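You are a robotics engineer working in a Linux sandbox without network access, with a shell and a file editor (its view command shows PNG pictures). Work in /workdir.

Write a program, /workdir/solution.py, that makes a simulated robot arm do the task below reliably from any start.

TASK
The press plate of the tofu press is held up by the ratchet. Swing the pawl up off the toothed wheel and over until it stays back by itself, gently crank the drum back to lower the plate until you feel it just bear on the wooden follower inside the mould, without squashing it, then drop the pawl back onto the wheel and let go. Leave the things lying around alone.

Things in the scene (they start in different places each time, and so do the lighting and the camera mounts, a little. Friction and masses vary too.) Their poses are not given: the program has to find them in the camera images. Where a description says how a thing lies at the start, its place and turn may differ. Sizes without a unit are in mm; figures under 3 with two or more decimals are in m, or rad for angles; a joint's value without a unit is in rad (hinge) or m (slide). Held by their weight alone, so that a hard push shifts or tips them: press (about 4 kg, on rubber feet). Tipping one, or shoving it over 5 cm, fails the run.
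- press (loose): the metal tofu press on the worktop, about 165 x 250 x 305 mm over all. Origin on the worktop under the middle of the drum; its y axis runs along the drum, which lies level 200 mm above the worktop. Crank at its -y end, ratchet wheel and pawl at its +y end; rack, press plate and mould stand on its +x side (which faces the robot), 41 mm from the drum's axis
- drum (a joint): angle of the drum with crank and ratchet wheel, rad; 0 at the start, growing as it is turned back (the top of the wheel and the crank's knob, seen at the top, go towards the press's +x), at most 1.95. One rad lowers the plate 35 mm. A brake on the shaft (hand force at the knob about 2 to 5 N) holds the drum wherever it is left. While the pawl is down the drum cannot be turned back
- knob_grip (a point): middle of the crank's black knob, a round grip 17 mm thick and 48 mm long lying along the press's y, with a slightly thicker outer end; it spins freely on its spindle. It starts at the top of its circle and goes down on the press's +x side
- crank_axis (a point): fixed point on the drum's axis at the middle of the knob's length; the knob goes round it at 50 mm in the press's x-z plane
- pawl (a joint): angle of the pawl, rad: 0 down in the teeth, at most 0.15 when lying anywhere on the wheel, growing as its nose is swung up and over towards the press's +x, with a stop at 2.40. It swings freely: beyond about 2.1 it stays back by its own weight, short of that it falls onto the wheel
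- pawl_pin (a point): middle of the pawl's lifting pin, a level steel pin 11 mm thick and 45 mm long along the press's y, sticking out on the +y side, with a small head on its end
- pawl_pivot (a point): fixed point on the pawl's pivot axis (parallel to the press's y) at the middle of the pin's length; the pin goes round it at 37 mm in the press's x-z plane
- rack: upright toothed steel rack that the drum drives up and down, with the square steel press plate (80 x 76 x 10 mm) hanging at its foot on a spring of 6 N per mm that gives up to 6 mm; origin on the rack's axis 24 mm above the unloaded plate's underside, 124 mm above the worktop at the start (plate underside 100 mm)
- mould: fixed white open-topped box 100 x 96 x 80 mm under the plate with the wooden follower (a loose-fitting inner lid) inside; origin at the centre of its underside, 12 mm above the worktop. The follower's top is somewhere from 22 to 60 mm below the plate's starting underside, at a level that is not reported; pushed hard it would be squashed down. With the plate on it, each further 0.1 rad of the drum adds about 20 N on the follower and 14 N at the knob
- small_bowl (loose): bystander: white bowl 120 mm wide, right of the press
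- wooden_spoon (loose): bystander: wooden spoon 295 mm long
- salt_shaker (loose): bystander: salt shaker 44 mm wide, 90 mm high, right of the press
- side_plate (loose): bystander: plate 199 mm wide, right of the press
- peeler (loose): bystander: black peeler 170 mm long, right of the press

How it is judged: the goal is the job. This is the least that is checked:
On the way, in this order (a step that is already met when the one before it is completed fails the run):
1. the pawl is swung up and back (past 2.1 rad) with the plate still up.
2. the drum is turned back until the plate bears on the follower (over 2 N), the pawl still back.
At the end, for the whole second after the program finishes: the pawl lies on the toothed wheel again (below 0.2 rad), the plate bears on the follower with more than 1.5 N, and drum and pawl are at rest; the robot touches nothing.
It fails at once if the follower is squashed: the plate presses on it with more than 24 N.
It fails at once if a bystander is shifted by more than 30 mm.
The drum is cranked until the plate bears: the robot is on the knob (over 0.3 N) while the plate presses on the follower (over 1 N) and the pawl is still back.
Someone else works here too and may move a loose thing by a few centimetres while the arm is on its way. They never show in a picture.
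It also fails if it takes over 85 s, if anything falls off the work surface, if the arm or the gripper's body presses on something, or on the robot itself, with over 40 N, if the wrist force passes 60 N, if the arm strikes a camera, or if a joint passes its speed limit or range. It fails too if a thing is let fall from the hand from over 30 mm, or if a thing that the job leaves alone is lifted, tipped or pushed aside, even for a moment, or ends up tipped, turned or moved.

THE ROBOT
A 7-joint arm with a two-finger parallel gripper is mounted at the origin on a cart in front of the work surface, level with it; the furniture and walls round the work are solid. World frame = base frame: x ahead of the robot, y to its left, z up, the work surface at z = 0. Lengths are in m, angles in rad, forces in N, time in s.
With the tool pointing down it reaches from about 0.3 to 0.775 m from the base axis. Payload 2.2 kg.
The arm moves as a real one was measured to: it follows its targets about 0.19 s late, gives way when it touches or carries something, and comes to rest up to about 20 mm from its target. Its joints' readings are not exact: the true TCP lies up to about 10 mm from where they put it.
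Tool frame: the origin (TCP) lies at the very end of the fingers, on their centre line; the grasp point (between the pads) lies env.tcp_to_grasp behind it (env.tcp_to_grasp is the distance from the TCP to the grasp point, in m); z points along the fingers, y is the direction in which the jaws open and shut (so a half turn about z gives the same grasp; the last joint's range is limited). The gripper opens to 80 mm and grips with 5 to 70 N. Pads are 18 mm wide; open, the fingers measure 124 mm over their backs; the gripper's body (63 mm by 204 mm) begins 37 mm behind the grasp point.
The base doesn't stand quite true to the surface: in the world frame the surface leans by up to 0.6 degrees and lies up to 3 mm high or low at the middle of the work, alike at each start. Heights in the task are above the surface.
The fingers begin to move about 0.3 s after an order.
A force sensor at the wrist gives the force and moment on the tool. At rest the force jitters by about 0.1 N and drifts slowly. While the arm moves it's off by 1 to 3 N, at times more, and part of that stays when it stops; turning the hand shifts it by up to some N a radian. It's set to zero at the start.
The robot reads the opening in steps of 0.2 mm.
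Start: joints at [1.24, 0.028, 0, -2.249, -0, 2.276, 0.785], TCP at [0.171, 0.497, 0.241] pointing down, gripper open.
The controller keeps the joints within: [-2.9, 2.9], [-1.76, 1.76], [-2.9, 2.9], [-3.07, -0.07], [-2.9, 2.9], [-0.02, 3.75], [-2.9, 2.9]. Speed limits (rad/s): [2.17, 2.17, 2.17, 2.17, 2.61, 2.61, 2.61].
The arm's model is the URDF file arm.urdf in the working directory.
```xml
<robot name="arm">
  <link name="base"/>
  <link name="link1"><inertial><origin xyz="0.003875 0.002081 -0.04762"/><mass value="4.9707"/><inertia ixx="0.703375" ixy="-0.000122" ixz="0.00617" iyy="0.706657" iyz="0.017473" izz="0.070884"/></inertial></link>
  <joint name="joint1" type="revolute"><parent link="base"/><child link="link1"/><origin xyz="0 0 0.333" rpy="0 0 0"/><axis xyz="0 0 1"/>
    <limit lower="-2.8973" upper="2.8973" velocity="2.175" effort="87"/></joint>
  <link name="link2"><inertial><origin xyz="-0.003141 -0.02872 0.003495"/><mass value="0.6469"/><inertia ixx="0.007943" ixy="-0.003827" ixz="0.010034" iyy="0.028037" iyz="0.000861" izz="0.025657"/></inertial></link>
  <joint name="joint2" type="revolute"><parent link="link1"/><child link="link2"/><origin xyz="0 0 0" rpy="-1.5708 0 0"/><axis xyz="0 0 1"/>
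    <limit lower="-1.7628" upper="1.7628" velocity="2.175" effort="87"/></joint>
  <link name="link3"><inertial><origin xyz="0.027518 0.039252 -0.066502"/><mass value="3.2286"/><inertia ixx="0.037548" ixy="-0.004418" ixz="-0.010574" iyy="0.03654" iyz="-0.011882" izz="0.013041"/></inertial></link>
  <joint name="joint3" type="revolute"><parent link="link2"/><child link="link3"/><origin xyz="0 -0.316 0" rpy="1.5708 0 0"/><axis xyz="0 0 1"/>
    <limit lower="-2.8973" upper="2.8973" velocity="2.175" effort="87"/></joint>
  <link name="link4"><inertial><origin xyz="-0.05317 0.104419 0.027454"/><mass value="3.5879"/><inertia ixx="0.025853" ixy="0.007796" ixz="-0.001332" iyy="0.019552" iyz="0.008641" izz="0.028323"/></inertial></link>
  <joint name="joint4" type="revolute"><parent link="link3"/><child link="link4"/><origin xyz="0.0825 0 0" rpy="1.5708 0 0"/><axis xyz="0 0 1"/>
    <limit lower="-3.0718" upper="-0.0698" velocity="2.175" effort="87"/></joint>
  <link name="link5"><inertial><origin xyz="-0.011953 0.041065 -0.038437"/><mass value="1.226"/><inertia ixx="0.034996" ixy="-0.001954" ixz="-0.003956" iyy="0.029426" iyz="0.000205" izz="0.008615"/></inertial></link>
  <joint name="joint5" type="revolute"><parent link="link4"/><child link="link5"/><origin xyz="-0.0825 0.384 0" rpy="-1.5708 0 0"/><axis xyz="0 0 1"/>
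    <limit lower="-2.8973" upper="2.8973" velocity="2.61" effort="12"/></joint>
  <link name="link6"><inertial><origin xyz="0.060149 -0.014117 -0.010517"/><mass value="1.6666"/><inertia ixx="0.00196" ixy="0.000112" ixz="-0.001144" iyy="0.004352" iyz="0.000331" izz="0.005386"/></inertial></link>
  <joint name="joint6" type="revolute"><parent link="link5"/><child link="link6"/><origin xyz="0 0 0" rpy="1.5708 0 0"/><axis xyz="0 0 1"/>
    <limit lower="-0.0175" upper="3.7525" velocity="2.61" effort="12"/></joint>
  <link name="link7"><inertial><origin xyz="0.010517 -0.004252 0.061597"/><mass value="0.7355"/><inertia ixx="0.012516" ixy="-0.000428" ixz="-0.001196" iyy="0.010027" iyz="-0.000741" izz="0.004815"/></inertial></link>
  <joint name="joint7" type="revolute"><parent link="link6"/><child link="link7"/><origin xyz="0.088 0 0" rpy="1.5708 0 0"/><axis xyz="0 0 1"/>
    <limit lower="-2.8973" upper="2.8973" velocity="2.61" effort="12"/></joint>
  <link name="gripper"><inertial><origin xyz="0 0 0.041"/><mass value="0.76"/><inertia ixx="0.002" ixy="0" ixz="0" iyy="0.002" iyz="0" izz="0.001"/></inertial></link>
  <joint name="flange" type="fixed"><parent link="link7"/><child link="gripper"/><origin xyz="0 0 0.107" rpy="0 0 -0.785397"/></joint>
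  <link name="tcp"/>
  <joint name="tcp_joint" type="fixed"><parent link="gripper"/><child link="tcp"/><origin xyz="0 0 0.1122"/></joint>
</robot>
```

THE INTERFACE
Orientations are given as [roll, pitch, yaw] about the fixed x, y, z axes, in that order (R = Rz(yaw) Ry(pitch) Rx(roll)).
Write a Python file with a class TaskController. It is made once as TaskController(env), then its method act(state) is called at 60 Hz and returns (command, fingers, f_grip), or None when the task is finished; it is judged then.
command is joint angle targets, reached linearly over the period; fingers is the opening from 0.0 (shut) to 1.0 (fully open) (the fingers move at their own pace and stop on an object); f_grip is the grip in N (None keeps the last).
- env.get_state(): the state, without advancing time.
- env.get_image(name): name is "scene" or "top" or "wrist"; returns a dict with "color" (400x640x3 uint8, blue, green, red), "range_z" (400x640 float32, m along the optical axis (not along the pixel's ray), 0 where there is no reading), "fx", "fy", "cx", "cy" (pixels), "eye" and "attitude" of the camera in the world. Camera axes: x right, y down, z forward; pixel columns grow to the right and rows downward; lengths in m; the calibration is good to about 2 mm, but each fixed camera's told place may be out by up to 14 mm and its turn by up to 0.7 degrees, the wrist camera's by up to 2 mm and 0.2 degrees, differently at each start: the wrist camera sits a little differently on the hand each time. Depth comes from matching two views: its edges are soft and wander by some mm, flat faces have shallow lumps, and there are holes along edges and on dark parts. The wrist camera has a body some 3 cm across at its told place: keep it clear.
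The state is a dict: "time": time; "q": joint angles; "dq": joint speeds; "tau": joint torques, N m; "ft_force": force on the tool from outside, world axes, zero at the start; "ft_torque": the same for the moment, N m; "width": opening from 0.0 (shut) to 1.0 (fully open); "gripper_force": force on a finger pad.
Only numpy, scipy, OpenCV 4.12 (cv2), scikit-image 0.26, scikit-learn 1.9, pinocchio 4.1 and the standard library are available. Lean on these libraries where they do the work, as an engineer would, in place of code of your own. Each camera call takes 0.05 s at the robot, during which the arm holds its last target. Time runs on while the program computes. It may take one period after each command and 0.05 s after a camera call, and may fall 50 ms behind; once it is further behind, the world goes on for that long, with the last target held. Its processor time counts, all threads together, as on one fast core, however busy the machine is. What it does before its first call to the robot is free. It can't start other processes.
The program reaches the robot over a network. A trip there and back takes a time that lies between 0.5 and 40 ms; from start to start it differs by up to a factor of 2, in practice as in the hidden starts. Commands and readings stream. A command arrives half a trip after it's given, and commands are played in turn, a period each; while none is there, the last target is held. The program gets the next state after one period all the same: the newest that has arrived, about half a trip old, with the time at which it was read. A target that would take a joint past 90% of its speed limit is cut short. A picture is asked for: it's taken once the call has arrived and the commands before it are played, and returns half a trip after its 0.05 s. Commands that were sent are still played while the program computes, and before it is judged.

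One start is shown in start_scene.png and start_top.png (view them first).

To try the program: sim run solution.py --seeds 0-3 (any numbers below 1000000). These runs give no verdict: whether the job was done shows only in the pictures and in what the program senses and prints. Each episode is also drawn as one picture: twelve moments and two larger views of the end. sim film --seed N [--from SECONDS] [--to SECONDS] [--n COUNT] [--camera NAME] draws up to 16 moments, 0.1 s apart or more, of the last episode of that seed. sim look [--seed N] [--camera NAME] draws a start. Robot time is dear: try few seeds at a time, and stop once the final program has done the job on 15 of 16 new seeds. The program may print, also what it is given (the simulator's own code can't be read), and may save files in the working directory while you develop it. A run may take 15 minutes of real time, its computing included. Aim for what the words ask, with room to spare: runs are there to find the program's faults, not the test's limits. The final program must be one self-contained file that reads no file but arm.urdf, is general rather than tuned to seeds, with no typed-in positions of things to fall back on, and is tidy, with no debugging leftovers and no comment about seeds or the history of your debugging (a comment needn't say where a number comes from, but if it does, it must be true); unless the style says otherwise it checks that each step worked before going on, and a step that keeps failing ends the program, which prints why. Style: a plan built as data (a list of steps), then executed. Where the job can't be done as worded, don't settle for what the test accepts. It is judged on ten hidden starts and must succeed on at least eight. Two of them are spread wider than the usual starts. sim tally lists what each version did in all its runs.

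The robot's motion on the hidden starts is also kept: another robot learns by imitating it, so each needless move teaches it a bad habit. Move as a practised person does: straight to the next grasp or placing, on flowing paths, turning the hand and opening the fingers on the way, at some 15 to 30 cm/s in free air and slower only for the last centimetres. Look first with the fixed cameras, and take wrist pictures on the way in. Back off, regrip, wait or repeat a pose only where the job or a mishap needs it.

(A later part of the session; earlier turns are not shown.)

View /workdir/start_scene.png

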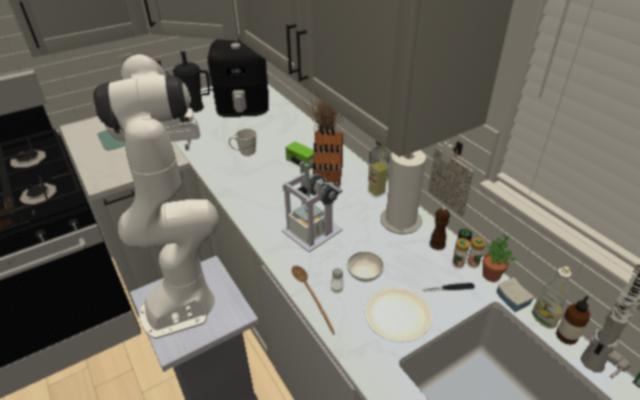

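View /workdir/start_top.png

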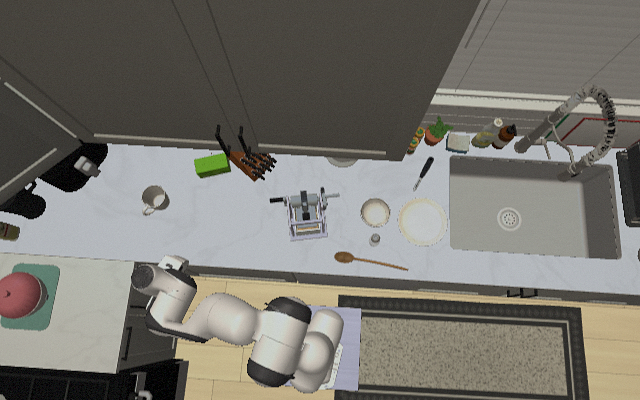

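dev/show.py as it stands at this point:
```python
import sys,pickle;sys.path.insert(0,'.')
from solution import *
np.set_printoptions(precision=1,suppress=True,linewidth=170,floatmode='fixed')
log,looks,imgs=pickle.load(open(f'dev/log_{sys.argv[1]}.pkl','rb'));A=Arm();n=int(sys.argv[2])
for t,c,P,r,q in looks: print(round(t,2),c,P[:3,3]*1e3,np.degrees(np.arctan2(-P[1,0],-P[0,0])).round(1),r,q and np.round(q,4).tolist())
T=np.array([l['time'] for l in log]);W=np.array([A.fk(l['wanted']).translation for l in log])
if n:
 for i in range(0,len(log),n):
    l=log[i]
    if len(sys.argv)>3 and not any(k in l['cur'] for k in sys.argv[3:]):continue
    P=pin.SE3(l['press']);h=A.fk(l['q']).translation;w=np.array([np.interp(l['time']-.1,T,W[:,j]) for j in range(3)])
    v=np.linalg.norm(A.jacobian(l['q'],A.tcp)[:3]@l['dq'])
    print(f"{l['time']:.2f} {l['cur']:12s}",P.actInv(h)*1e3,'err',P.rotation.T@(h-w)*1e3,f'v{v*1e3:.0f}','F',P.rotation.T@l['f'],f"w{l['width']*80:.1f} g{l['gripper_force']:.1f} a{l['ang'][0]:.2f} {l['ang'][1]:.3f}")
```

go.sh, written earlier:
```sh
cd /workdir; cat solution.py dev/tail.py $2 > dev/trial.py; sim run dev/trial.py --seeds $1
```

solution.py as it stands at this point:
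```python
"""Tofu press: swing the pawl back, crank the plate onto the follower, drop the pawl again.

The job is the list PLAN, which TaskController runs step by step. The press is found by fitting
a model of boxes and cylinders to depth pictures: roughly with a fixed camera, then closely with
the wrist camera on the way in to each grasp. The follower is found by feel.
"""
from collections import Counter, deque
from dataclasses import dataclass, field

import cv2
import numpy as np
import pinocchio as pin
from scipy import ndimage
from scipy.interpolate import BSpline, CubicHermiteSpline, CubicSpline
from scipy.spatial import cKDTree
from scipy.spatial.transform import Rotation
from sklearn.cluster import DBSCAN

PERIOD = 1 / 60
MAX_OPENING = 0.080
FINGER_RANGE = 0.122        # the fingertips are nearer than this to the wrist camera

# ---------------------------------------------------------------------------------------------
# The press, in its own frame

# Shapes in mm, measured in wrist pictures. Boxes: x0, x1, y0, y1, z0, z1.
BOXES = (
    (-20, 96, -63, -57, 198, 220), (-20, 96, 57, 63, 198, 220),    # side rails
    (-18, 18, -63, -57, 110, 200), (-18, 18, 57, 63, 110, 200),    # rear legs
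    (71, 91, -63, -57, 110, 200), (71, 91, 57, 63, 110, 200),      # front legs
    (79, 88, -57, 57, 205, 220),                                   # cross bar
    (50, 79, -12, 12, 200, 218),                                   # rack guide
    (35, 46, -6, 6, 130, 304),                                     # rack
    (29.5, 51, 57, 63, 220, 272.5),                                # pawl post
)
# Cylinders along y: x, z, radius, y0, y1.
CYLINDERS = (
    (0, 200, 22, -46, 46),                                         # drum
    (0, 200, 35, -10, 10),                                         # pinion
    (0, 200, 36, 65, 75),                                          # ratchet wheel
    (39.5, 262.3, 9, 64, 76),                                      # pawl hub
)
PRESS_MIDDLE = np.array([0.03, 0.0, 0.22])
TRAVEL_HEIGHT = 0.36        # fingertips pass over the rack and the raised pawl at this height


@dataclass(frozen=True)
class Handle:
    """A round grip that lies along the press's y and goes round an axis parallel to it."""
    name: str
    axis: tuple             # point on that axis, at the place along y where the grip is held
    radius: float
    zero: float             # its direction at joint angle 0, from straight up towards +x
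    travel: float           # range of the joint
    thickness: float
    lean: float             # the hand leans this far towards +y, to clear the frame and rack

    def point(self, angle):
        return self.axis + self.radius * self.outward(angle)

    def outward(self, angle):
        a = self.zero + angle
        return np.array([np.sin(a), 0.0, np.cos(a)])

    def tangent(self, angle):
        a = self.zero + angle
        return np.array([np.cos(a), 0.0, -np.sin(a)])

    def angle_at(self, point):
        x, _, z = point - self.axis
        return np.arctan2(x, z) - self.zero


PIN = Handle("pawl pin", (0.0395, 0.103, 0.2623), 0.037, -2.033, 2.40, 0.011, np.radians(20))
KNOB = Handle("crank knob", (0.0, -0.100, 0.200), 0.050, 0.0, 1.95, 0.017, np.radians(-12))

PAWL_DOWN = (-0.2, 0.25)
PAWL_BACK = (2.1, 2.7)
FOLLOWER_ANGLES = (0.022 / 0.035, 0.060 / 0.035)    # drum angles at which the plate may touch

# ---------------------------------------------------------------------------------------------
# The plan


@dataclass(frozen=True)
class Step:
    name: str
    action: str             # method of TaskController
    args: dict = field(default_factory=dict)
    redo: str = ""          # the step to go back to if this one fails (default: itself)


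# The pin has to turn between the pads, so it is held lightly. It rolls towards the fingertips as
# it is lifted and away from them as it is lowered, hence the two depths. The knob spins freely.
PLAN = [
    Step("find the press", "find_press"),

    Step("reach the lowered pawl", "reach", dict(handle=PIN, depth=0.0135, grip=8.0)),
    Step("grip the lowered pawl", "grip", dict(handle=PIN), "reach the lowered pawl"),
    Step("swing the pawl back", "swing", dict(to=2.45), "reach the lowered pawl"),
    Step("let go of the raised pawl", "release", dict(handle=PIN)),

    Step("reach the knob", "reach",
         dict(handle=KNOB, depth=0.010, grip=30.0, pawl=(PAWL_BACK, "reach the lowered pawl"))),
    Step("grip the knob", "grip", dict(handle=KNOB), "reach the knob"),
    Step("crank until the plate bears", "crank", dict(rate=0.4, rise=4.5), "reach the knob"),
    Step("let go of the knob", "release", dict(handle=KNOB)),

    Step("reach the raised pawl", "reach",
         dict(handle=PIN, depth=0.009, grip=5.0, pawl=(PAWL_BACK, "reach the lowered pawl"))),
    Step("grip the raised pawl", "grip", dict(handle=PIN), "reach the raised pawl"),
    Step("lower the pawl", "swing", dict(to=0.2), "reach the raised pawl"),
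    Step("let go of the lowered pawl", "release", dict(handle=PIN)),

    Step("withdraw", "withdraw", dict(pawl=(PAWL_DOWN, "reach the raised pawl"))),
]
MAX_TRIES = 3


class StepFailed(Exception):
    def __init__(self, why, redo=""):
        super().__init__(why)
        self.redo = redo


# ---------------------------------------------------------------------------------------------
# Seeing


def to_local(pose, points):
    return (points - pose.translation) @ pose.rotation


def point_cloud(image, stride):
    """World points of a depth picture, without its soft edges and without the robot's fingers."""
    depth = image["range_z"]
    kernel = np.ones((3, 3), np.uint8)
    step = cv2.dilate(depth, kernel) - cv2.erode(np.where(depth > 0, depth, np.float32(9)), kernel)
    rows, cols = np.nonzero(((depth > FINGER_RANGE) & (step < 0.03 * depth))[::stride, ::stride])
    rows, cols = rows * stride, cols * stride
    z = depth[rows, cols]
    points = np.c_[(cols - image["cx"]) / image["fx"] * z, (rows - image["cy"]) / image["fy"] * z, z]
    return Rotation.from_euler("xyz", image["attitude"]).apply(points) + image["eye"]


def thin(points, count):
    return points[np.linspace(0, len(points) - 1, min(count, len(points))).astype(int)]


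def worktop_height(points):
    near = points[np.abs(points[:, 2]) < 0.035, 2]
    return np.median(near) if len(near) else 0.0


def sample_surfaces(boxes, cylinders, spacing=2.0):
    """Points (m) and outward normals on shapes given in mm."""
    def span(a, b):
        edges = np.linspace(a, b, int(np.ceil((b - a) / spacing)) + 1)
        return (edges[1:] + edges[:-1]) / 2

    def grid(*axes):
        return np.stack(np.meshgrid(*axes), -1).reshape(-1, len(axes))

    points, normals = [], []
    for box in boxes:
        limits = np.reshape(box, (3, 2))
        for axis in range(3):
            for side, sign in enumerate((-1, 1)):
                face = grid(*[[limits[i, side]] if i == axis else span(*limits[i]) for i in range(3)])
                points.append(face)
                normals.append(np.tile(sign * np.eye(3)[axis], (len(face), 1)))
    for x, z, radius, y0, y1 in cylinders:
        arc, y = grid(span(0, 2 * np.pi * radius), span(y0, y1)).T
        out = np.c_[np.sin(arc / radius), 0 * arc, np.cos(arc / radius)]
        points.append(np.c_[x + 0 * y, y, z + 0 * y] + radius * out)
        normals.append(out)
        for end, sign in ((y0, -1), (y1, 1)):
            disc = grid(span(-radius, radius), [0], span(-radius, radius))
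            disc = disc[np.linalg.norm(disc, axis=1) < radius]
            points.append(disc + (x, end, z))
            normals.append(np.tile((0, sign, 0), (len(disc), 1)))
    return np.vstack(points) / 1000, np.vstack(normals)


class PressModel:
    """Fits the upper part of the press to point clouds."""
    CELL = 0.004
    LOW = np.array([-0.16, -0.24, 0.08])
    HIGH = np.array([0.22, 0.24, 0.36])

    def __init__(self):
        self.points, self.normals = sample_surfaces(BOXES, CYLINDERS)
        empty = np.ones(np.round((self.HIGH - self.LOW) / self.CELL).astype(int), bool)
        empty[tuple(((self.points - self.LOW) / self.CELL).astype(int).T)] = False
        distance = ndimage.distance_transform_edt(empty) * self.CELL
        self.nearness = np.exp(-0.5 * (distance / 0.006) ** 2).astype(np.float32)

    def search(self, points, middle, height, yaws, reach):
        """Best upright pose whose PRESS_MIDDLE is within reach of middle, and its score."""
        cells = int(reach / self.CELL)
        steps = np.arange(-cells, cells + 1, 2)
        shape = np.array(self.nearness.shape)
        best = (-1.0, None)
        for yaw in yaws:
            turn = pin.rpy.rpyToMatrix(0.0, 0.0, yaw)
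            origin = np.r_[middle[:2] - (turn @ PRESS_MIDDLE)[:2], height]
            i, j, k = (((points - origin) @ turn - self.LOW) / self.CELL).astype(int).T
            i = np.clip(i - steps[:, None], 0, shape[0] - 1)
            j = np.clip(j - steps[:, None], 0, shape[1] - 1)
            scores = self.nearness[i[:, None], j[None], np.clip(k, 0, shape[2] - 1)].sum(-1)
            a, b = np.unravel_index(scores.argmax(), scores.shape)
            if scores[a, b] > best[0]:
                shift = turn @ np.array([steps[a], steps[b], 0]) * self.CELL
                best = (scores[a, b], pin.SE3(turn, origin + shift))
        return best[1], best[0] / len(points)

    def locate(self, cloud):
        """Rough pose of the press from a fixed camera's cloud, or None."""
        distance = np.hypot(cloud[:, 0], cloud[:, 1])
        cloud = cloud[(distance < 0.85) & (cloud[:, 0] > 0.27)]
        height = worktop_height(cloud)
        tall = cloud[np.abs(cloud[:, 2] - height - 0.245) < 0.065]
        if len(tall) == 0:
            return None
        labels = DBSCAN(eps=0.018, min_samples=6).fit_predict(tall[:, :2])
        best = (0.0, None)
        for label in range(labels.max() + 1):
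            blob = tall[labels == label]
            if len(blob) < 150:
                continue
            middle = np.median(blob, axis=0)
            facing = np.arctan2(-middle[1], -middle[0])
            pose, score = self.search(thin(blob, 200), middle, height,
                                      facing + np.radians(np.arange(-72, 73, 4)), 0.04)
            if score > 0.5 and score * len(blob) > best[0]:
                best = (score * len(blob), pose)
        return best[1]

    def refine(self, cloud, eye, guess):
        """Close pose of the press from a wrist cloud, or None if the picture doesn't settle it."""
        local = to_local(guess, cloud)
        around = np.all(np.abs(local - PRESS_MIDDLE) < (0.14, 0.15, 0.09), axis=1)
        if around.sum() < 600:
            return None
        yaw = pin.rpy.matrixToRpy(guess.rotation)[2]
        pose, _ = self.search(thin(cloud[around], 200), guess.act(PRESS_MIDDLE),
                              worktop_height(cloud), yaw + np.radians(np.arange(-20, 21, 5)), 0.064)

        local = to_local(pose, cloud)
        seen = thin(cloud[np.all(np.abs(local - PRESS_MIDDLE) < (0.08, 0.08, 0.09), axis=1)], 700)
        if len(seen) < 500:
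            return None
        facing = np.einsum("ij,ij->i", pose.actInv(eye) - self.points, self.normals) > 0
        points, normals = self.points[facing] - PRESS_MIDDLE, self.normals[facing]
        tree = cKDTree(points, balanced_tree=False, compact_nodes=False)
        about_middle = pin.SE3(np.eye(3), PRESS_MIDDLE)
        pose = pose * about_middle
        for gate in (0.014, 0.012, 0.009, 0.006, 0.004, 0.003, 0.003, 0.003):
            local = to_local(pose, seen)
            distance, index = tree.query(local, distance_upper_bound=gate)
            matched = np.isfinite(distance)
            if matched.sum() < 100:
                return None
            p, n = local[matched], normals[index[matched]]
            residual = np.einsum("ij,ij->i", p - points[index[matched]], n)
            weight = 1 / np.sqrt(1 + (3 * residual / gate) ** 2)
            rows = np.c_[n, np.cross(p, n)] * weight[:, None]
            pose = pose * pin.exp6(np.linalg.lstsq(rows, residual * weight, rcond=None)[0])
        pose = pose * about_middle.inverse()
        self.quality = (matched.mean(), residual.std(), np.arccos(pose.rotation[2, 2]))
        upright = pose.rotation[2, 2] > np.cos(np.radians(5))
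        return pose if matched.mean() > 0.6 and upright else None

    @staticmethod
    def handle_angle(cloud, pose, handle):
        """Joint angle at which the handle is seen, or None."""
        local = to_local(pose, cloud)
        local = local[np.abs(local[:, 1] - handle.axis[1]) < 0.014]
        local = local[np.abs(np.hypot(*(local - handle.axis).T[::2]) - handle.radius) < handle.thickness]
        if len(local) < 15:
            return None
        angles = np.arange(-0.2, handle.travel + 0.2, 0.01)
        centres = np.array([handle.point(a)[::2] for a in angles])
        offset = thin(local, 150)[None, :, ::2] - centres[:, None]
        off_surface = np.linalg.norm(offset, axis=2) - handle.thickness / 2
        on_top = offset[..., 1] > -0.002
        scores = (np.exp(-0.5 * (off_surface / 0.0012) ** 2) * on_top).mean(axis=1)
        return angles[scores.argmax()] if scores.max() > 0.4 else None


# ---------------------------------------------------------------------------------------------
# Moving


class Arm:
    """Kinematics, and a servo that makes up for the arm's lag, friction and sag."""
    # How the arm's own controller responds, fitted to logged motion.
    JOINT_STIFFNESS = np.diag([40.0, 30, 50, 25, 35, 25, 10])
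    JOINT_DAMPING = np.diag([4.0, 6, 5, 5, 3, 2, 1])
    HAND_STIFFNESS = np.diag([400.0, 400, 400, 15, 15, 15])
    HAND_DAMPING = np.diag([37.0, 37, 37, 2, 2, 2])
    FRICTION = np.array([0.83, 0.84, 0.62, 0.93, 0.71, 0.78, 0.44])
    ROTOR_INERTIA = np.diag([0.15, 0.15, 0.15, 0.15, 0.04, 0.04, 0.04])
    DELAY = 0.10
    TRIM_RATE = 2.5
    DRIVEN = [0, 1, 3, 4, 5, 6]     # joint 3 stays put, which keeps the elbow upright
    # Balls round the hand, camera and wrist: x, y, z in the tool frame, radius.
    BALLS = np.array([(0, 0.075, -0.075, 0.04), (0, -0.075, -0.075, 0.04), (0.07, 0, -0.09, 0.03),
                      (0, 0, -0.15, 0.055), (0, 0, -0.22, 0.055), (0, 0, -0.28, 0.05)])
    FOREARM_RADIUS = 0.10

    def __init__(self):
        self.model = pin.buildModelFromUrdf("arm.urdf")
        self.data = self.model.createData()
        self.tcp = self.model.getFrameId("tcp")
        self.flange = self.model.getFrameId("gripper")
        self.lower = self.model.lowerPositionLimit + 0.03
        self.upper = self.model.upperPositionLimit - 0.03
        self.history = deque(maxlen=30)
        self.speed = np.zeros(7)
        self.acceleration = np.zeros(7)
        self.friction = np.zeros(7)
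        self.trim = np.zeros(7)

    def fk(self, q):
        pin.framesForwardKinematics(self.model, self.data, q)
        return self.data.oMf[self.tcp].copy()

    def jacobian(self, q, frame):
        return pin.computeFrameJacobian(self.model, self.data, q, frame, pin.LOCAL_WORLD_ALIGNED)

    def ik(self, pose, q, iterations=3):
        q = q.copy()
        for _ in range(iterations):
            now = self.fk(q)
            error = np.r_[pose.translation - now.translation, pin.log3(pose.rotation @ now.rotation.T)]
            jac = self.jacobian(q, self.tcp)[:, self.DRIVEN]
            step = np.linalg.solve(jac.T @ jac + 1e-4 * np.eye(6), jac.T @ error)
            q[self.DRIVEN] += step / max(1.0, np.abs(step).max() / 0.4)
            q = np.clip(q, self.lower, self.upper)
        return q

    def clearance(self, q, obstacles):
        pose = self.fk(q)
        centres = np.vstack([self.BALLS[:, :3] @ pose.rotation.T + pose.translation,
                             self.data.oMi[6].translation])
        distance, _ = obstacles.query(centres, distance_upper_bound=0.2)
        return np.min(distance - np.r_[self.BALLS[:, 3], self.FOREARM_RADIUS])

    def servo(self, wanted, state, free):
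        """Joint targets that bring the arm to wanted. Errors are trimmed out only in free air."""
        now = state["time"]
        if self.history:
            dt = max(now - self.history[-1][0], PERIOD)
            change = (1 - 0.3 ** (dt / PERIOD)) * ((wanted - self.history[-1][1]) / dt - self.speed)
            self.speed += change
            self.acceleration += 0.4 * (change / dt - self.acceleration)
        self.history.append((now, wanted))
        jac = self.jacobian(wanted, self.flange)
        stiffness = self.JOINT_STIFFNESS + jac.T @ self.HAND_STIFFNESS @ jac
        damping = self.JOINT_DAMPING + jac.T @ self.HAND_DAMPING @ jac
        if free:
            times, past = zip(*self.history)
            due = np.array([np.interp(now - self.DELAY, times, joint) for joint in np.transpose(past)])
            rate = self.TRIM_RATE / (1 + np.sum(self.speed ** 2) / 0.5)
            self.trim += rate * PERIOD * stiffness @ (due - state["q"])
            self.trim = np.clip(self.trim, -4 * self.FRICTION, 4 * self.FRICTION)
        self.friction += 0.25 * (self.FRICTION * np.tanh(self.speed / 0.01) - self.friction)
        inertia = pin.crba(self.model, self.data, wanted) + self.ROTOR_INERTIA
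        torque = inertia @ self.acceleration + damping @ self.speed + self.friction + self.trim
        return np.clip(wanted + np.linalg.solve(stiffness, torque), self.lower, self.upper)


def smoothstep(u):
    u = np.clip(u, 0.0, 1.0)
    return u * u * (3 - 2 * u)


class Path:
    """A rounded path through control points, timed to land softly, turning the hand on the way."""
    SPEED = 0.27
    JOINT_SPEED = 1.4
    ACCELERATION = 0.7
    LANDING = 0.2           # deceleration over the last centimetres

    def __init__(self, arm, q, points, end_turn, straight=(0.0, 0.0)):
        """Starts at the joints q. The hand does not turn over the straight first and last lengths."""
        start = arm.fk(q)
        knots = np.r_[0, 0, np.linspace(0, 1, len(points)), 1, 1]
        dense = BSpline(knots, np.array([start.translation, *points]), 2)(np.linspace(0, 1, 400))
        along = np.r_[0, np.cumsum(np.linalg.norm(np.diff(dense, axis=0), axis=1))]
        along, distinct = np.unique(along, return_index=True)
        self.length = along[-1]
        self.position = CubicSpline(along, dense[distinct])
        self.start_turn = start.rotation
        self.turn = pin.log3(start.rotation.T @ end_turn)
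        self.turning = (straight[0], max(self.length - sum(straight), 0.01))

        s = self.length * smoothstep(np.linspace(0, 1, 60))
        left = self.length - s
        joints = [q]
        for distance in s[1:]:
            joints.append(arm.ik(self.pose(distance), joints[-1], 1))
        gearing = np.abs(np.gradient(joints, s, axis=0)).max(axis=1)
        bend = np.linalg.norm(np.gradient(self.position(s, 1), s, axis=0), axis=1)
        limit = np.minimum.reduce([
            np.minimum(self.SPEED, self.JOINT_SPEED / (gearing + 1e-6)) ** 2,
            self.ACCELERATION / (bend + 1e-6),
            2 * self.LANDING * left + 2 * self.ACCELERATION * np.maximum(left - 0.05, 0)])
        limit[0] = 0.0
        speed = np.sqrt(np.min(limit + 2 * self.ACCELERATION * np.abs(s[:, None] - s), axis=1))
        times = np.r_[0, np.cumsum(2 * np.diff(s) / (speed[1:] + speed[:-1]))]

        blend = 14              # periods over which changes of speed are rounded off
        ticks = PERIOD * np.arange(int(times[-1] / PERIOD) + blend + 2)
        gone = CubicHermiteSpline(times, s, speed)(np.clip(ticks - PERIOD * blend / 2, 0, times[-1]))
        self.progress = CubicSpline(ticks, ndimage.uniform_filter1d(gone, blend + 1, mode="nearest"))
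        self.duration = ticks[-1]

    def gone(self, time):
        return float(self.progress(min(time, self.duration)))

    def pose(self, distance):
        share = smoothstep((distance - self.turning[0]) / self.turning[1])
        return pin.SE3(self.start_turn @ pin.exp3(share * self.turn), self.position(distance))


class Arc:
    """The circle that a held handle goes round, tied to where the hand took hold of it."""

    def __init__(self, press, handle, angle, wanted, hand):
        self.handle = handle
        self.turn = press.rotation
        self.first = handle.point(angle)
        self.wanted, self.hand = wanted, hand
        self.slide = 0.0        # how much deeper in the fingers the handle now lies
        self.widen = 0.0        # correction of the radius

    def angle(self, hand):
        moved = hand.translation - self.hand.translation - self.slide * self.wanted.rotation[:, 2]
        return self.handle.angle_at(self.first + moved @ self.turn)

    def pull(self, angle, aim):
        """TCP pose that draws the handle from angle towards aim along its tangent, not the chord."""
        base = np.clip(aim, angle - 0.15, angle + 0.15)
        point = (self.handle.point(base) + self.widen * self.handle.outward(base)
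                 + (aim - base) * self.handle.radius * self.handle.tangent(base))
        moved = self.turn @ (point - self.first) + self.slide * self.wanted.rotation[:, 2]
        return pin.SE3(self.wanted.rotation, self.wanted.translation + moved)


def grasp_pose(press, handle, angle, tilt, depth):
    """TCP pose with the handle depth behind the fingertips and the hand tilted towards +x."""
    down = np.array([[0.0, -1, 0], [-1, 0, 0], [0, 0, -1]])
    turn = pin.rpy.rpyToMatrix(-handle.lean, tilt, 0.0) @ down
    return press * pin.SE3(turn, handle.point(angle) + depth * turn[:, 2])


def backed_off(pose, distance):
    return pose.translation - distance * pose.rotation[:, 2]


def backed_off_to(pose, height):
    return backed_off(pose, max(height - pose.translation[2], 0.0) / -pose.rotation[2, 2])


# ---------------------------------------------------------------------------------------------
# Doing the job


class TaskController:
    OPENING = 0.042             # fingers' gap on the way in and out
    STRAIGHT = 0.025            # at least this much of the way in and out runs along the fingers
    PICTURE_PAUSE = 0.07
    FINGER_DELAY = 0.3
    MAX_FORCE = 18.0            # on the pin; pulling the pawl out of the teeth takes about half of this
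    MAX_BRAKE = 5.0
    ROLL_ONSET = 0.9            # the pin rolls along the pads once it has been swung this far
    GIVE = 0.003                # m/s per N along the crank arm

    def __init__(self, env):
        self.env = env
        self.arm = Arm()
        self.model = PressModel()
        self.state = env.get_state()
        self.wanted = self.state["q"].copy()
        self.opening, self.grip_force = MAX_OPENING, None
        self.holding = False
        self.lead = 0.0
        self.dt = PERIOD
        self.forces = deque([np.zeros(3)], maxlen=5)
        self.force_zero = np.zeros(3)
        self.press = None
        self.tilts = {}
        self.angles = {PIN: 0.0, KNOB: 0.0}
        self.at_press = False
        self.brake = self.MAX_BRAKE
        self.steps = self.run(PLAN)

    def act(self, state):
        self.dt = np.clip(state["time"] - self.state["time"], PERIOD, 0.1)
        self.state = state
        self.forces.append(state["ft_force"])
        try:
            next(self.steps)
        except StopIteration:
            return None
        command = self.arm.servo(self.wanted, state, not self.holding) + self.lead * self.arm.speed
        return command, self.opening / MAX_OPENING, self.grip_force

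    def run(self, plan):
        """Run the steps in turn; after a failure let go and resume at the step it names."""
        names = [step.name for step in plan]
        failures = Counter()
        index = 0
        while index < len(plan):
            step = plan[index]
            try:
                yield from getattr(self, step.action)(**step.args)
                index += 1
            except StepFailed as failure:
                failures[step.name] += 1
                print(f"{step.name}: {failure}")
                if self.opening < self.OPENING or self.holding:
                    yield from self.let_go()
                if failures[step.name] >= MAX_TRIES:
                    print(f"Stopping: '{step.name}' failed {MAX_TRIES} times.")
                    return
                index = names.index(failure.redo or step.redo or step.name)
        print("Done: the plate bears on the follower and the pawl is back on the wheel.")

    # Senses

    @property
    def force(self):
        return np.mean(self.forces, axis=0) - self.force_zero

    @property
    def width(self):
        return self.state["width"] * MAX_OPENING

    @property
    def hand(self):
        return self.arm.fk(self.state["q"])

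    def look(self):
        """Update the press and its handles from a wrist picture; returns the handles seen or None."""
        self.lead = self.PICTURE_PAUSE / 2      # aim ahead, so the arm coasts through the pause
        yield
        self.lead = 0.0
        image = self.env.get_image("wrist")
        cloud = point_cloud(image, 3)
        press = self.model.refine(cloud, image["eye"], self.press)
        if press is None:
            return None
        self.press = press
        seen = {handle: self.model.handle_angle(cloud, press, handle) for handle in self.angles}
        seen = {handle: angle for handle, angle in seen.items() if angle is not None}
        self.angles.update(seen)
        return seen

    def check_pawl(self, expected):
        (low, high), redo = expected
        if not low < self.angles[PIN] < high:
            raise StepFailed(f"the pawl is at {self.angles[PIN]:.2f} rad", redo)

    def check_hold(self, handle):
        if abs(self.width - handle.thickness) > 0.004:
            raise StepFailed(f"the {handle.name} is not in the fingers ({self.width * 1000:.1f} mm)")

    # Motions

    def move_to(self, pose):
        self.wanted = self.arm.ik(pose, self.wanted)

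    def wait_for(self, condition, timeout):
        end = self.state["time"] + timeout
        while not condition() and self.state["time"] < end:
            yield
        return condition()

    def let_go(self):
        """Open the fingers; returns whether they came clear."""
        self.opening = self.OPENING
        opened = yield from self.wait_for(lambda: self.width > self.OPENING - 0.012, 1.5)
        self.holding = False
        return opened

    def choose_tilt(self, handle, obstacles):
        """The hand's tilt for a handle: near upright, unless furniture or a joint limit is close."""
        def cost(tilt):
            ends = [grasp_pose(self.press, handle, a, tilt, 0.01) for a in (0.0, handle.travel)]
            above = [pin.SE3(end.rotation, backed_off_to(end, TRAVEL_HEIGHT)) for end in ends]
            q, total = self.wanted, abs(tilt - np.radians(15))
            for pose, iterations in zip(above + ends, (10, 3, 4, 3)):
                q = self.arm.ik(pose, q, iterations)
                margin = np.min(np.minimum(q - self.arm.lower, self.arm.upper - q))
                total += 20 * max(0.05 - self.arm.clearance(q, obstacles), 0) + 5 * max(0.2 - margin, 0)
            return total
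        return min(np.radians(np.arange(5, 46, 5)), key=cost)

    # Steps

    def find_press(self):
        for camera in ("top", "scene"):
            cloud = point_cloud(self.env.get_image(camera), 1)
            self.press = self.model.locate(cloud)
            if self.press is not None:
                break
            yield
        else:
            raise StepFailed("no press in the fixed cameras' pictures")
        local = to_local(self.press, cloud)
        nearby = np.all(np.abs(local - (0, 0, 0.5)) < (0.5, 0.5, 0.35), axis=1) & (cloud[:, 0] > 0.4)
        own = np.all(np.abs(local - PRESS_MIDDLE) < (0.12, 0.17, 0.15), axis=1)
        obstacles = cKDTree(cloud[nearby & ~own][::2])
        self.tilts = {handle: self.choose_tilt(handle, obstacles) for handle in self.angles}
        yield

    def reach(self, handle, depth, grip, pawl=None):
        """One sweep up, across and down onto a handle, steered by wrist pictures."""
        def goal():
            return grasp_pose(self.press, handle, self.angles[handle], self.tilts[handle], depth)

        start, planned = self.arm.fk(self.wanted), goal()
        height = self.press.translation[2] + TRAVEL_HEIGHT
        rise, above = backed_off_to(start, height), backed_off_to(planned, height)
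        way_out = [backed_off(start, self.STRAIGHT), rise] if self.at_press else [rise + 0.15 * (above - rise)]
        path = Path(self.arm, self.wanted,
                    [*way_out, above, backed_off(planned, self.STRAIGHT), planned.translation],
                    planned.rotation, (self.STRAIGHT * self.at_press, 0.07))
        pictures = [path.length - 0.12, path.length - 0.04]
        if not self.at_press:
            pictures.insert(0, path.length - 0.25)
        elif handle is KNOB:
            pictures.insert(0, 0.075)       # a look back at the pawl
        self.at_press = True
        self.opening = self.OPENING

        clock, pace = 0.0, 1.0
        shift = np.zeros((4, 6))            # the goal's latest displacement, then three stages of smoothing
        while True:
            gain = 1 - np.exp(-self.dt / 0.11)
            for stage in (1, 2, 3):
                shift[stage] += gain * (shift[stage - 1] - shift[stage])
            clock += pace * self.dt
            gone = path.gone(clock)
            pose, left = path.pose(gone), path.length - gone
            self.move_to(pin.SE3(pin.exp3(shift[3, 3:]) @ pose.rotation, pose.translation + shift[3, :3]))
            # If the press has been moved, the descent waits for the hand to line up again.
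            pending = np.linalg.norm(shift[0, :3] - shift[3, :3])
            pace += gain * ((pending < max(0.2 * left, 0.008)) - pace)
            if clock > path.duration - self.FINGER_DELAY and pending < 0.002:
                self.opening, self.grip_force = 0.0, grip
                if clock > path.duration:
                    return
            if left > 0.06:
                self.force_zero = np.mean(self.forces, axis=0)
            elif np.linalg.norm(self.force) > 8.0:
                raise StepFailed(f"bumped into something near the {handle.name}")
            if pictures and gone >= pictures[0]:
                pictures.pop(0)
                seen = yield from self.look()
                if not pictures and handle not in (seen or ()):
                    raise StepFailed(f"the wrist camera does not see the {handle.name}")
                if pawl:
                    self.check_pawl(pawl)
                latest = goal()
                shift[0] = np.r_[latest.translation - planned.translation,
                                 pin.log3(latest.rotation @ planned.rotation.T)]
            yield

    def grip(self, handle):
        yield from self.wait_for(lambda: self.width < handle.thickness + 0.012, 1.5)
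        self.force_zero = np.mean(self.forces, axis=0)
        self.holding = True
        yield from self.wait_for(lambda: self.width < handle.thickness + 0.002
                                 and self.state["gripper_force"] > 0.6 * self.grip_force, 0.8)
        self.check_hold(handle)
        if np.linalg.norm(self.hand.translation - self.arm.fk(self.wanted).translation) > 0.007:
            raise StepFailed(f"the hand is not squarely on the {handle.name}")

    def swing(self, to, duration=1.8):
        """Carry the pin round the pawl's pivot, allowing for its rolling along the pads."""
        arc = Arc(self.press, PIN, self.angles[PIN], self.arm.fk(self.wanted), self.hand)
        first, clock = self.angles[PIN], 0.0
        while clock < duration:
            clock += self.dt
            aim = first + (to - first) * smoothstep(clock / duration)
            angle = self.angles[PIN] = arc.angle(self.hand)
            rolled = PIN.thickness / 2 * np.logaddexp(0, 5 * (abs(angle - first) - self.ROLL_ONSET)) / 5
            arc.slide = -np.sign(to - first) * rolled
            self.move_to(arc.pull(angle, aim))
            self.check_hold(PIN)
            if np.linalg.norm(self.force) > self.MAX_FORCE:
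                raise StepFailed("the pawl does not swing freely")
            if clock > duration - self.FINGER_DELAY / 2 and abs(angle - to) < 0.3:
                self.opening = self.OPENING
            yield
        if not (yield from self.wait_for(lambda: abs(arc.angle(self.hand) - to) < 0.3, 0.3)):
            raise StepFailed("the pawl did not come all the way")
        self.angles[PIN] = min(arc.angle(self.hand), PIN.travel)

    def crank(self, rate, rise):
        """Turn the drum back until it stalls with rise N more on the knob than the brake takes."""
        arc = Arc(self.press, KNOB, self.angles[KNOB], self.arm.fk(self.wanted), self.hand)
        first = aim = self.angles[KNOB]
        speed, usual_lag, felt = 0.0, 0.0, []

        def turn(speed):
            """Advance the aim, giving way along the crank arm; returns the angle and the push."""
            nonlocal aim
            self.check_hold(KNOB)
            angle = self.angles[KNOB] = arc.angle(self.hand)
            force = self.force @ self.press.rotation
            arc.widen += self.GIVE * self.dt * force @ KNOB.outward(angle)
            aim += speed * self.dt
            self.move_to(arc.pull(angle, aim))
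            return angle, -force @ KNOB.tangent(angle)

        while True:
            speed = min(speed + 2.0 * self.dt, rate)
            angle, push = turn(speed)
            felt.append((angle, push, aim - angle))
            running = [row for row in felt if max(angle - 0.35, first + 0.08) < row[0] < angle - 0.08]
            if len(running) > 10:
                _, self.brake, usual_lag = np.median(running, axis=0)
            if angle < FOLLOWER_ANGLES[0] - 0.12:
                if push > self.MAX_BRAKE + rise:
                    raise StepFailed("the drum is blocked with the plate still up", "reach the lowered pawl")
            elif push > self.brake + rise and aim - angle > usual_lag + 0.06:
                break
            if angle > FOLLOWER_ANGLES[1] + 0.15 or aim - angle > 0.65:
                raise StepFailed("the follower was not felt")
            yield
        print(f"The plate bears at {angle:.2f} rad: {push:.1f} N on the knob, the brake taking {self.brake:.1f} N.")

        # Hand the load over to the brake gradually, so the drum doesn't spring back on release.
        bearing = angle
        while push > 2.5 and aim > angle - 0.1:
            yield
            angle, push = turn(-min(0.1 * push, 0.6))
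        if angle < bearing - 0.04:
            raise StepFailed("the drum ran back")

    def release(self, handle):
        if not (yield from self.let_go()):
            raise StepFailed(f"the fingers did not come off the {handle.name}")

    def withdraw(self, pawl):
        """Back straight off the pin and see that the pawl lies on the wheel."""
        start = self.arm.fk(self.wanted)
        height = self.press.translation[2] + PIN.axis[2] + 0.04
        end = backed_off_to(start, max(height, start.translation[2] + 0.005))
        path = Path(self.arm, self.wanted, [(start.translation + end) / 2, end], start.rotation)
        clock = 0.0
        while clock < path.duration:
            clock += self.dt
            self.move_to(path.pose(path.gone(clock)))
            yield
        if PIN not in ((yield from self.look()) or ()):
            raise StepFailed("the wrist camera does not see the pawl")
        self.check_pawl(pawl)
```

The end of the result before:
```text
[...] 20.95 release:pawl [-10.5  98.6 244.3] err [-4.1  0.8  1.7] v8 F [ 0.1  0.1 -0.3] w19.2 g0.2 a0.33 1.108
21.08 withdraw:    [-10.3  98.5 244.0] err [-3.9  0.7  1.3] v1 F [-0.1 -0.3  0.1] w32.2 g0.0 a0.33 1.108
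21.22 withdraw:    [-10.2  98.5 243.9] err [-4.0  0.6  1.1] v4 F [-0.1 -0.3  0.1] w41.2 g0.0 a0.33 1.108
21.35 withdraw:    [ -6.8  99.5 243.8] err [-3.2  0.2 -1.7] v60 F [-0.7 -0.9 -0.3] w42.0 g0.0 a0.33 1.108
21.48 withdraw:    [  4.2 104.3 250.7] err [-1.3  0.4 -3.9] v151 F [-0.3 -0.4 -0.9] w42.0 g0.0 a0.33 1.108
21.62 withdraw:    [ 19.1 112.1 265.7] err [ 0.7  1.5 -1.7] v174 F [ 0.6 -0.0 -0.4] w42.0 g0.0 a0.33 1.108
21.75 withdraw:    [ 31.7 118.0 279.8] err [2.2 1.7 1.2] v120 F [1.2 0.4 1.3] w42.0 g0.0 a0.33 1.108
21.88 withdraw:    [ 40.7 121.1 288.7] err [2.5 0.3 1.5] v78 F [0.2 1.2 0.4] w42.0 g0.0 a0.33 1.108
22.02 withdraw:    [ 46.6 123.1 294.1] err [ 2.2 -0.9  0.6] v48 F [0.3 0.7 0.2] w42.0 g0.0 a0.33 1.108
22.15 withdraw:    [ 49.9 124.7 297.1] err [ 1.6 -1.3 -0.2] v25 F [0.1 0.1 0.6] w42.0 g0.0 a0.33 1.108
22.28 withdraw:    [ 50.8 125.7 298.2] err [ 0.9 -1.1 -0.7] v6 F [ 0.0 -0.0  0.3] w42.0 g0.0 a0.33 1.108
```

```bash
cd /workdir; cat > dev/ed.py <<'E'
s=open('/workdir/solution.py').read()
def rep(a,b):
    global s
    assert s.count(a)==1,a
    s=s.replace(a,b)
def between(a,b,new):
    global s
    i=s.index(a);j=s.index(b,i);s=s[:i]+new+s[j:]
def save(): open('/workdir/solution.py','w').write(s)
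E
python - <<'E'
exec(open('dev/ed.py').read())
rep("depth=0.0135, grip=8.0","depth=0.0135, grip=10.0");rep("depth=0.009, grip=5.0","depth=0.007, grip=5.0")
rep("JOINT_SPEED = 1.4","JOINT_SPEED = 1.65")
rep('''    def servo(self, wanted, state, free):
        """Joint targets that bring the arm to wanted. Errors are trimmed out only in free air."""
''','''    def servo(self, wanted, state, free, stalled):
        """Joint targets that bring the arm to wanted.

        Errors are trimmed out only in free air, and motion is allowed for only if not stalled.
        """
''')
rep("            change = (1 - 0.3 ** (dt / PERIOD)) * ((wanted - self.history[-1][1]) / dt - self.speed)\n",
"            speed = 0.0 if stalled else (wanted - self.history[-1][1]) / dt\n            change = (1 - 0.3 ** (dt / PERIOD)) * (speed - self.speed)\n")
rep("        command = self.arm.servo(self.wanted, state, not self.holding) + self.lead * self.arm.speed\n        return command,",
"        command = self.arm.servo(self.wanted, state, not self.holding, self.stalled)\n        return command + self.lead * self.arm.speed,")
rep("        self.holding = False\n        self.lead","        self.holding = self.stalled = False\n        self.lead")
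rep("        self.holding = False\n        return opened","        self.holding = self.stalled = False\n        return opened")
rep("    GIVE = 0.003                # m/s per N along the crank arm\n","")
rep('''took hold of it."""
''','''took hold of it."""
    GIVE = 0.002            # m per N by which the hand yields along the radius
''')
rep("        self.widen = 0.0        # correction of the radius","        self.widen = 0.0        # how far the hand has yielded")
between("    def pull(self","        point = (self.handle.point(base)",'''    def pull(self, angle, aim, force):
        """TCP pose that draws the handle from angle towards aim along its tangent, not the chord."""
        radial = force @ self.turn @ self.handle.outward(angle)
        self.widen += PERIOD / 0.25 * (self.GIVE * radial - self.widen)
        base = np.clip(aim, angle - 0.08, angle + 0.08)
''')
rep("            self.move_to(arc.pull(angle, aim))\n            self.check_hold(PIN)","            self.move_to(arc.pull(angle, aim, self.force))\n            self.check_hold(PIN)")
between('            """Advance the aim, giving','        while True:\n            speed','''            """Advance the aim; returns the drum's angle and the push on the knob."""
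            nonlocal aim
            self.check_hold(KNOB)
            angle = self.angles[KNOB] = arc.angle(self.hand)
            aim += speed * self.dt
            self.move_to(arc.pull(angle, aim, self.force))
            return angle, -self.force @ self.press.rotation @ KNOB.tangent(angle)

''')
between("        bearing = angle\n","        if angle < bearing",'''        bearing, self.stalled = angle, True
        while push > 2.5 and aim > angle - 0.15:
            yield
            angle, push = turn(-min(0.13 * push, 1.0))
''')
save()
E
cat > dev/probe.py <<'E'

# development only: after letting go, re-grip the knob, push on a little, then crank back up
_C=TaskController
class TaskController(_C):
    def probe(s):
        s.cur='probe'
        for _ in range(60): yield
        s.force_zero=np.mean(s.forces,axis=0);s.opening=0.;s.holding=True
        for _ in range(50): yield
        a0=s.angles[KNOB];arc=Arc(s.press,KNOB,a0,s.arm.fk(s.wanted),s.hand);aim=a0
        for v,n in((-.3,170),(.3,400)):
          for i in range(n):
            aim+=v/60;a=s.angles[KNOB]=arc.angle(s.hand);s.move_to(arc.pull(a,aim,s.force));p=-s.force@s.press.rotation@KNOB.tangent(a)
            if i%8==0:print(f'{a:.3f}:{p:.1f}',end=' ')
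            if p>11:break
            yield
          print()
PLAN[9:]=[Step('probe','probe')]
E
bash dev/go.sh 1-1 dev/probe.py;  python dev/show.py 2 6 grip swing crank: release
```

```text
seed 1: ran (27.22 s)
  peaks (forces smoothed over 0.04 s; joint_speed as a share of its limit): {'wrist_N': 23.65, 'joint_speed': 0.84}
  printed:
    reach the lowered pawl: the wrist camera does not see the pawl pin
    reach the lowered pawl: the wrist camera does not see the pawl pin
    The plate bears at 0.89 rad: 7.2 N on the knob, the brake taking 1.5 N.
    0.902:1.0 0.902:1.1 0.902:1.2 0.902:0.4 0.900:-0.5 0.899:-1.4 0.898:-2.4 0.896:-3.3 0.897:-4.3 0.894:-4.5 0.894:-6.4 0.893:-5.2 0.864:-8.4 0.864:-5.7 0.804:-8.3 0.798:-6.7 0.728:-8.4 0.713:-6.7 0.637:-8.2 0.624:-6.4 0.561:-8.2 0.535:-6.0 
    0.525:-6.9 0.465:-6.3 0.472:-2.4 0.485:-5.2 0.506:-1.0 0.520:-4.6 0.557:-0.3 0.561:-4.2 0.610:-0.9 0.605:-2.7 0.665:-2.0 0.658:-1.6 0.709:-3.0 0.725:1.0 0.741:-2.4 0.784:2.2 0.773:-1.1 0.835:1.2 0.818:0.6 0.882:-0.0 0.866:2.9 0.911:-0.4 0.915:5.6 0.944:0.4 0.972:6.8 0.985:1.6 1.043:5.3 1.036:2.6 1.104:3.6 1.099:5.9 1.162:1.2 1.182:7.5 1.226:0.9 1.277:7.7 1.311:1.0 1.366:7.6 1.406:2.0 1.468:6.1 1.497:1.7 1.543:9.3 1.543:1.2 
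    Done: the plate bears on the follower and the pawl is back on the wheel.
    log 2 tilts [20. 15.]
seed 1 drawn, picture: /workdir/pics/film_12_1.png
1 run
1.79 reach:pawl [486.9 181.8   5.3] 0.1 {'crank knob': 0.0} [0.9014, 0.0008, 0.0274]
2.32 reach:pawl [482.6 172.6  -0.3] 0.2 {'pawl pin': 0.01} [0.9014, 0.0008, 0.0306]
2.81 reach:pawl [477.9 172.4  -0.9] 7.5 {} [0.6729, 0.0011, 0.0262]
3.84 reach:pawl [481.3 170.1  -2.4] -0.1 {'pawl pin': 0.0} [0.8843, 0.0009, 0.0307]
4.28 reach:pawl [478.4 171.6  -1.3] 5.8 {} [0.66, 0.001, 0.0264]
5.3 reach:pawl [481.1 169.9  -2.4] -0.1 {'pawl pin': 0.0} [0.8771, 0.0008, 0.0305]
5.74 reach:pawl [480.4 175.7  -1.0] 0.8 {'pawl pin': 0.04} [0.8029, 0.0008, 0.0243]
9.81 reach:cran [481.9 172.3  -0.1] -0.6 {'pawl pin': 2.36} [0.9286, 0.0008, 0.0294]
10.68 reach:cran [486.7 182.9   5.0] 0.2 {'crank knob': 0.0} [0.91, 0.0007, 0.0236]
11.18 reach:cran [486.8 184.2   4.7] 0.4 {'crank knob': -0.01} [0.8871, 0.0007, 0.0257]
6.49 grip:pawl    [  1.0  97.9 234.8] err [-0.4 -0.7 -0.4] v11 F [ 1.1 -0.9 -1.4] w42.0 g0.0 a0.04 0.000
6.59 grip:pawl    [  1.1  97.9 234.4] err [-0.3 -0.5 -0.7] v1 F [ 1.2 -0.6 -1.3] w36.7 g0.0 a0.04 0.000
6.69 grip:pawl    [  1.1  97.9 234.4] err [-0.3 -0.5 -0.7] v1 F [ 1.2 -0.7 -1.1] w27.3 g0.0 a0.04 0.000
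6.79 grip:pawl    [  1.1  97.9 234.4] err [-0.3 -0.5 -0.7] v1 F [-0.1 -0.0  0.0] w17.3 g0.0 a0.04 0.000
6.89 swing:       [  1.1  97.9 234.4] err [-0.3 -0.5 -0.7] v2 F [ 1.6 -0.2  0.5] w10.4 g10.0 a0.04 0.000
6.99 swing:       [  1.2  97.9 234.5] err [-0.5 -0.5 -0.9] v5 F [ 2.1 -0.2  0.5] w10.4 g10.0 a0.04 0.000
7.09 swing:       [  1.4  98.0 235.3] err [-1.2 -0.5 -1.9] v6 F [-3.6 -0.7 -3.5] w10.4 g10.1 a0.06 0.000
7.19 swing:       [  0.6  97.9 235.5] err [ 0.6 -0.6 -3.6] v13 F [-0.4 -0.8 -3.7] w10.4 g10.1 a0.07 0.000
7.29 swing:       [  0.5  98.0 235.4] err [ 4.7 -0.5 -6.4] v15 F [ 7.3  1.0 -0.3] w10.4 g10.1 a0.07 0.000
7.39 swing:       [  1.8  98.4 238.4] err [ 3.1 -0.1 -9.6] v40 F [ -4.3  -1.3 -10.1] w10.6 g10.2 a0.14 0.000
7.49 swing:       [ -0.9  98.4 243.4] err [ 3.4 -0.0 -9.7] v51 F [ 3.6  0.4 -1.3] w10.6 g10.0 a0.29 0.000
7.59 swing:       [ -1.5  98.9 248.2] err [  3.5   0.4 -11.7] v79 F [ 3.8  0.1 -2.9] w10.4 g10.2 a0.42 0.000
7.69 swing:       [ -0.4  99.0 260.3] err [-2.2  0.5 -6.8] v134 F [-4.7 -1.0 -2.5] w10.6 g10.0 a0.75 0.000
7.79 swing:       [  2.5  98.9 269.5] err [-2.0  0.4 -4.2] v80 F [ 0.4  0.9 -2.0] w10.6 g10.0 a0.99 0.000
7.89 swing:       [  7.0  99.0 277.0] err [-3.3  0.2 -2.7] v94 F [-3.0 -1.6 -1.1] w10.6 g10.0 a1.20 0.000
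7.99 swing:       [ 12.9  98.8 284.2] err [-3.7 -0.3 -0.7] v90 F [-2.6 -0.7 -0.6] w10.6 g10.0 a1.42 0.000
8.09 swing:       [ 19.8  98.7 289.6] err [-3.5 -0.7  0.1] v85 F [-1.8 -1.8 -0.7] w10.6 g10.0 a1.62 0.000
8.19 swing:       [ 27.0  98.7 293.3] err [-3.5 -1.0  1.5] v78 F [-2.9 -2.4  0.4] w10.6 g10.0 a1.80 0.000
8.29 swing:       [ 34.0  98.5 295.5] err [-3.1 -1.5  2.3] v70 F [-1.7 -3.1 -0.1] w10.6 g10.0 a1.97 0.000
8.39 swing:       [ 40.1  98.4 296.4] err [-2.9 -2.0  3.2] v51 F [-2.0 -3.2  1.0] w10.6 g10.0 a2.11 0.000
8.49 swing:       [ 44.6  98.2 296.5] err [-2.9 -2.5  3.7] v41 F [-2.0 -2.9  0.2] w10.6 g10.0 a2.22 0.000
8.59 swing:       [ 48.2  98.0 296.1] err [-2.6 -2.8  3.9] v27 F [-1.6 -3.1  0.7] w10.6 g10.0 a2.30 0.000
8.69 release:pawl [ 49.9  98.0 295.9] err [-2.6 -3.0  4.5] v11 F [-1.6 -3.1  0.9] w10.6 g10.0 a2.34 0.000
8.79 release:pawl [ 50.4  98.0 295.8] err [-2.5 -3.0  4.2] v1 F [-2.0 -3.9 -0.0] w10.6 g10.0 a2.34 0.000
8.89 release:pawl [ 50.7  98.3 295.4] err [-2.2 -2.8  3.7] v12 F [-0.1 -0.6  0.3] w14.7 g0.0 a2.34 0.000
8.99 release:pawl [ 51.3  98.6 294.5] err [-1.6 -2.5  2.9] v8 F [ 0.5 -0.1 -0.4] w23.8 g0.0 a2.34 0.000
11.97 grip:cran    [ -2.8 -97.1 239.4] err [ 0.2  0.7 -1.2] v7 F [-0.2  0.9 -0.9] w40.3 g0.0 a2.36 -0.010
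12.07 grip:cran    [ -2.6 -97.5 239.4] err [ 0.4  0.4 -1.2] v5 F [-0.4  0.9 -0.8] w32.0 g0.0 a2.36 -0.010
12.18 grip:cran    [ -2.4 -97.8 239.4] err [ 0.6  0.1 -1.2] v3 F [ 0.1 -0.0 -0.1] w22.2 g0.0 a2.36 -0.010
12.28 crank:       [ -2.6 -97.9 239.6] err [ 0.4 -0.0 -1.0] v2 F [-1.3 -0.1 -0.2] w15.5 g30.0 a2.36 -0.013
12.38 crank:       [ -2.6 -97.9 239.6] err [ 0.3 -0.0 -1.0] v0 F [-1.1 -0.3 -0.9] w15.5 g30.0 a2.36 -0.013
12.47 crank:       [ -2.6 -97.9 239.5] err [-0.8 -0.0 -0.5] v2 F [-1.3 -0.1 -0.5] w15.5 g30.0 a2.36 -0.012
12.57 crank:       [ -2.5 -97.9 239.5] err [-2.6 -0.0 -0.1] v2 F [-2.1 -0.1 -0.0] w15.5 g30.0 a2.36 -0.010
12.68 crank:       [ -2.3 -97.9 239.5] err [-4.4 -0.0 -0.2] v4 F [-3.2 -0.4 -0.5] w15.5 g30.0 a2.36 -0.007
12.78 crank:       [ -1.8 -98.0 239.5] err [-5.8 -0.1 -0.0] v7 F [-3.3 -0.2  0.3] w15.5 g30.0 a2.36 0.004
12.88 crank:       [ -0.5 -98.0 239.5] err [-6.6 -0.1 -0.1] v17 F [-3.6 -0.3 -0.5] w15.5 g30.0 a2.36 0.029
12.97 crank:       [  1.3 -98.0 239.4] err [-6.8 -0.2  0.1] v16 F [-3.8 -0.3  0.1] w15.5 g30.0 a2.36 0.066
13.07 crank:       [  2.8 -98.1 239.3] err [-7.2 -0.3  0.7] v16 F [-3.3  0.1  0.5] w15.5 g30.0 a2.36 0.096
13.18 crank:       [  4.9 -98.2 239.1] err [-7.1 -0.3  0.6] v23 F [-3.6 -0.8 -0.4] w15.5 g30.0 a2.36 0.138
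13.28 crank:       [  6.8 -98.3 238.7] err [-7.0 -0.4  1.2] v13 F [-3.3 -0.1  1.1] w15.5 g30.0 a2.36 0.176
13.38 crank:       [  8.2 -98.3 238.5] err [-7.5 -0.4  1.6] v21 F [-3.9 -0.6 -0.0] w15.5 g30.0 a2.36 0.205
13.47 crank:       [ 10.5 -98.4 237.8] err [-7.1 -0.6  1.5] v21 F [-3.3 -0.3  0.3] w15.5 g30.0 a2.36 0.253
13.57 crank:       [ 11.5 -98.6 237.6] err [-7.7 -0.7  2.8] v9 F [-2.6  0.2  2.9] w15.5 g30.0 a2.36 0.273
13.68 crank:       [ 13.6 -98.4 237.2] err [-7.9 -0.5  1.8] v34 F [-5.0 -1.1 -2.4] w15.5 g30.0 a2.36 0.316
13.78 crank:       [ 15.8 -98.8 235.8] err [-7.0 -0.9  2.5] v7 F [-1.5  0.0  4.5] w15.5 g30.0 a2.36 0.367
13.88 crank:       [ 16.4 -98.6 236.3] err [-8.1 -0.8  4.1] v22 F [-2.9  0.8  1.5] w15.5 g30.0 a2.36 0.374
13.97 crank:       [ 19.7 -98.2 235.1] err [-7.8 -0.3  1.2] v47 F [-6.0 -2.9 -4.5] w15.5 g30.0 a2.36 0.444
14.07 crank:       [ 21.0 -99.3 233.4] err [-5.7 -1.4  5.3] v6 F [ 4.0  2.1 12.4] w15.5 g30.0 a2.36 0.482
14.18 crank:       [ 23.3 -98.2 234.9] err [-7.4 -0.3  4.0] v65 F [-5.9 -0.4 -4.7] w15.5 g30.0 a2.36 0.509
14.28 crank:       [ 28.9 -98.3 232.7] err [-4.2 -0.4  2.0] v51 F [-2.9 -2.3 -0.3] w15.5 g30.2 a2.36 0.620
14.38 crank:       [ 28.6 -99.7 232.4] err [-2.1 -1.8  8.1] v17 F [ 9.2  5.1 14.8] w15.5 g30.1 a2.36 0.620
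14.47 crank:       [ 33.0 -97.8 234.2] err [-6.5  0.1  2.6] v86 F [-7.1 -1.5 -8.8] w15.5 g30.5 a2.36 0.664
14.57 crank:       [ 37.7 -99.5 231.8] err [-0.6 -1.6  5.0] v71 F [-2.3 -4.3 -1.0] w15.5 g30.8 a2.36 0.754
14.68 crank:       [  35.7 -100.9  231.5] err [ 0.9 -3.0 11.3] v10 F [ 8.3  3.8 13.4] w15.5 g30.1 a2.36 0.730
14.78 crank:       [ 39.6 -99.6 232.7] err [-4.6 -1.7  6.3] v72 F [-7.6 -1.8 -6.5] w15.7 g30.6 a2.36 0.766
14.88 crank:       [  42.7 -101.0  230.0] err [ 0.1 -3.1  8.1] v47 F [ 1.3 -2.7  5.7] w15.7 g30.8 a2.36 0.834
14.97 crank:       [  40.9 -102.1  230.7] err [ 0.8 -4.2 13.7] v13 F [ 7.2  3.1 11.4] w15.7 g30.3 a2.36 0.805
15.07 crank:       [  45.5 -100.8  231.4] err [-5.1 -2.9  8.4] v71 F [-8.5 -2.8 -5.6] w15.7 g30.9 a2.36 0.848
15.18 crank:       [  48.0 -102.3  228.5] err [ 1.0 -4.5 11.3] v39 F [ 4.6 -2.0  9.6] w15.7 g31.1 a2.36 0.908
15.28 crank:       [  46.8 -103.1  229.1] err [ 1.6 -5.2 15.8] v25 F [ 7.4  2.6 11.2] w15.7 g30.2 a2.36 0.889
15.38 release:cran [  49.7 -101.6  229.0] err [-4.7 -3.7  8.2] v14 F [-5.9 -3.4 -3.5] w15.7 g30.4 a2.36 0.902
15.47 release:cran [  50.0 -102.0  228.4] err [-2.8 -4.1  7.6] v2 F [-1.8 -3.1  2.6] w15.7 g30.4 a2.36 0.902
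15.57 release:cran [  50.0 -102.0  228.4] err [-2.8 -4.1  7.6] v2 F [-1.5 -2.6  2.5] w15.7 g30.4 a2.36 0.902
15.68 release:cran [  50.0 -102.0  228.4] err [-2.8 -4.1  7.6] v13 F [-1.0 -2.3  1.9] w17.5 g0.1 a2.36 0.902
15.78 release:cran [  50.7 -101.2  227.0] err [-2.0 -3.3  6.2] v21 F [ 0.2 -0.4 -0.3] w25.7 g0.0 a2.36 0.902
```

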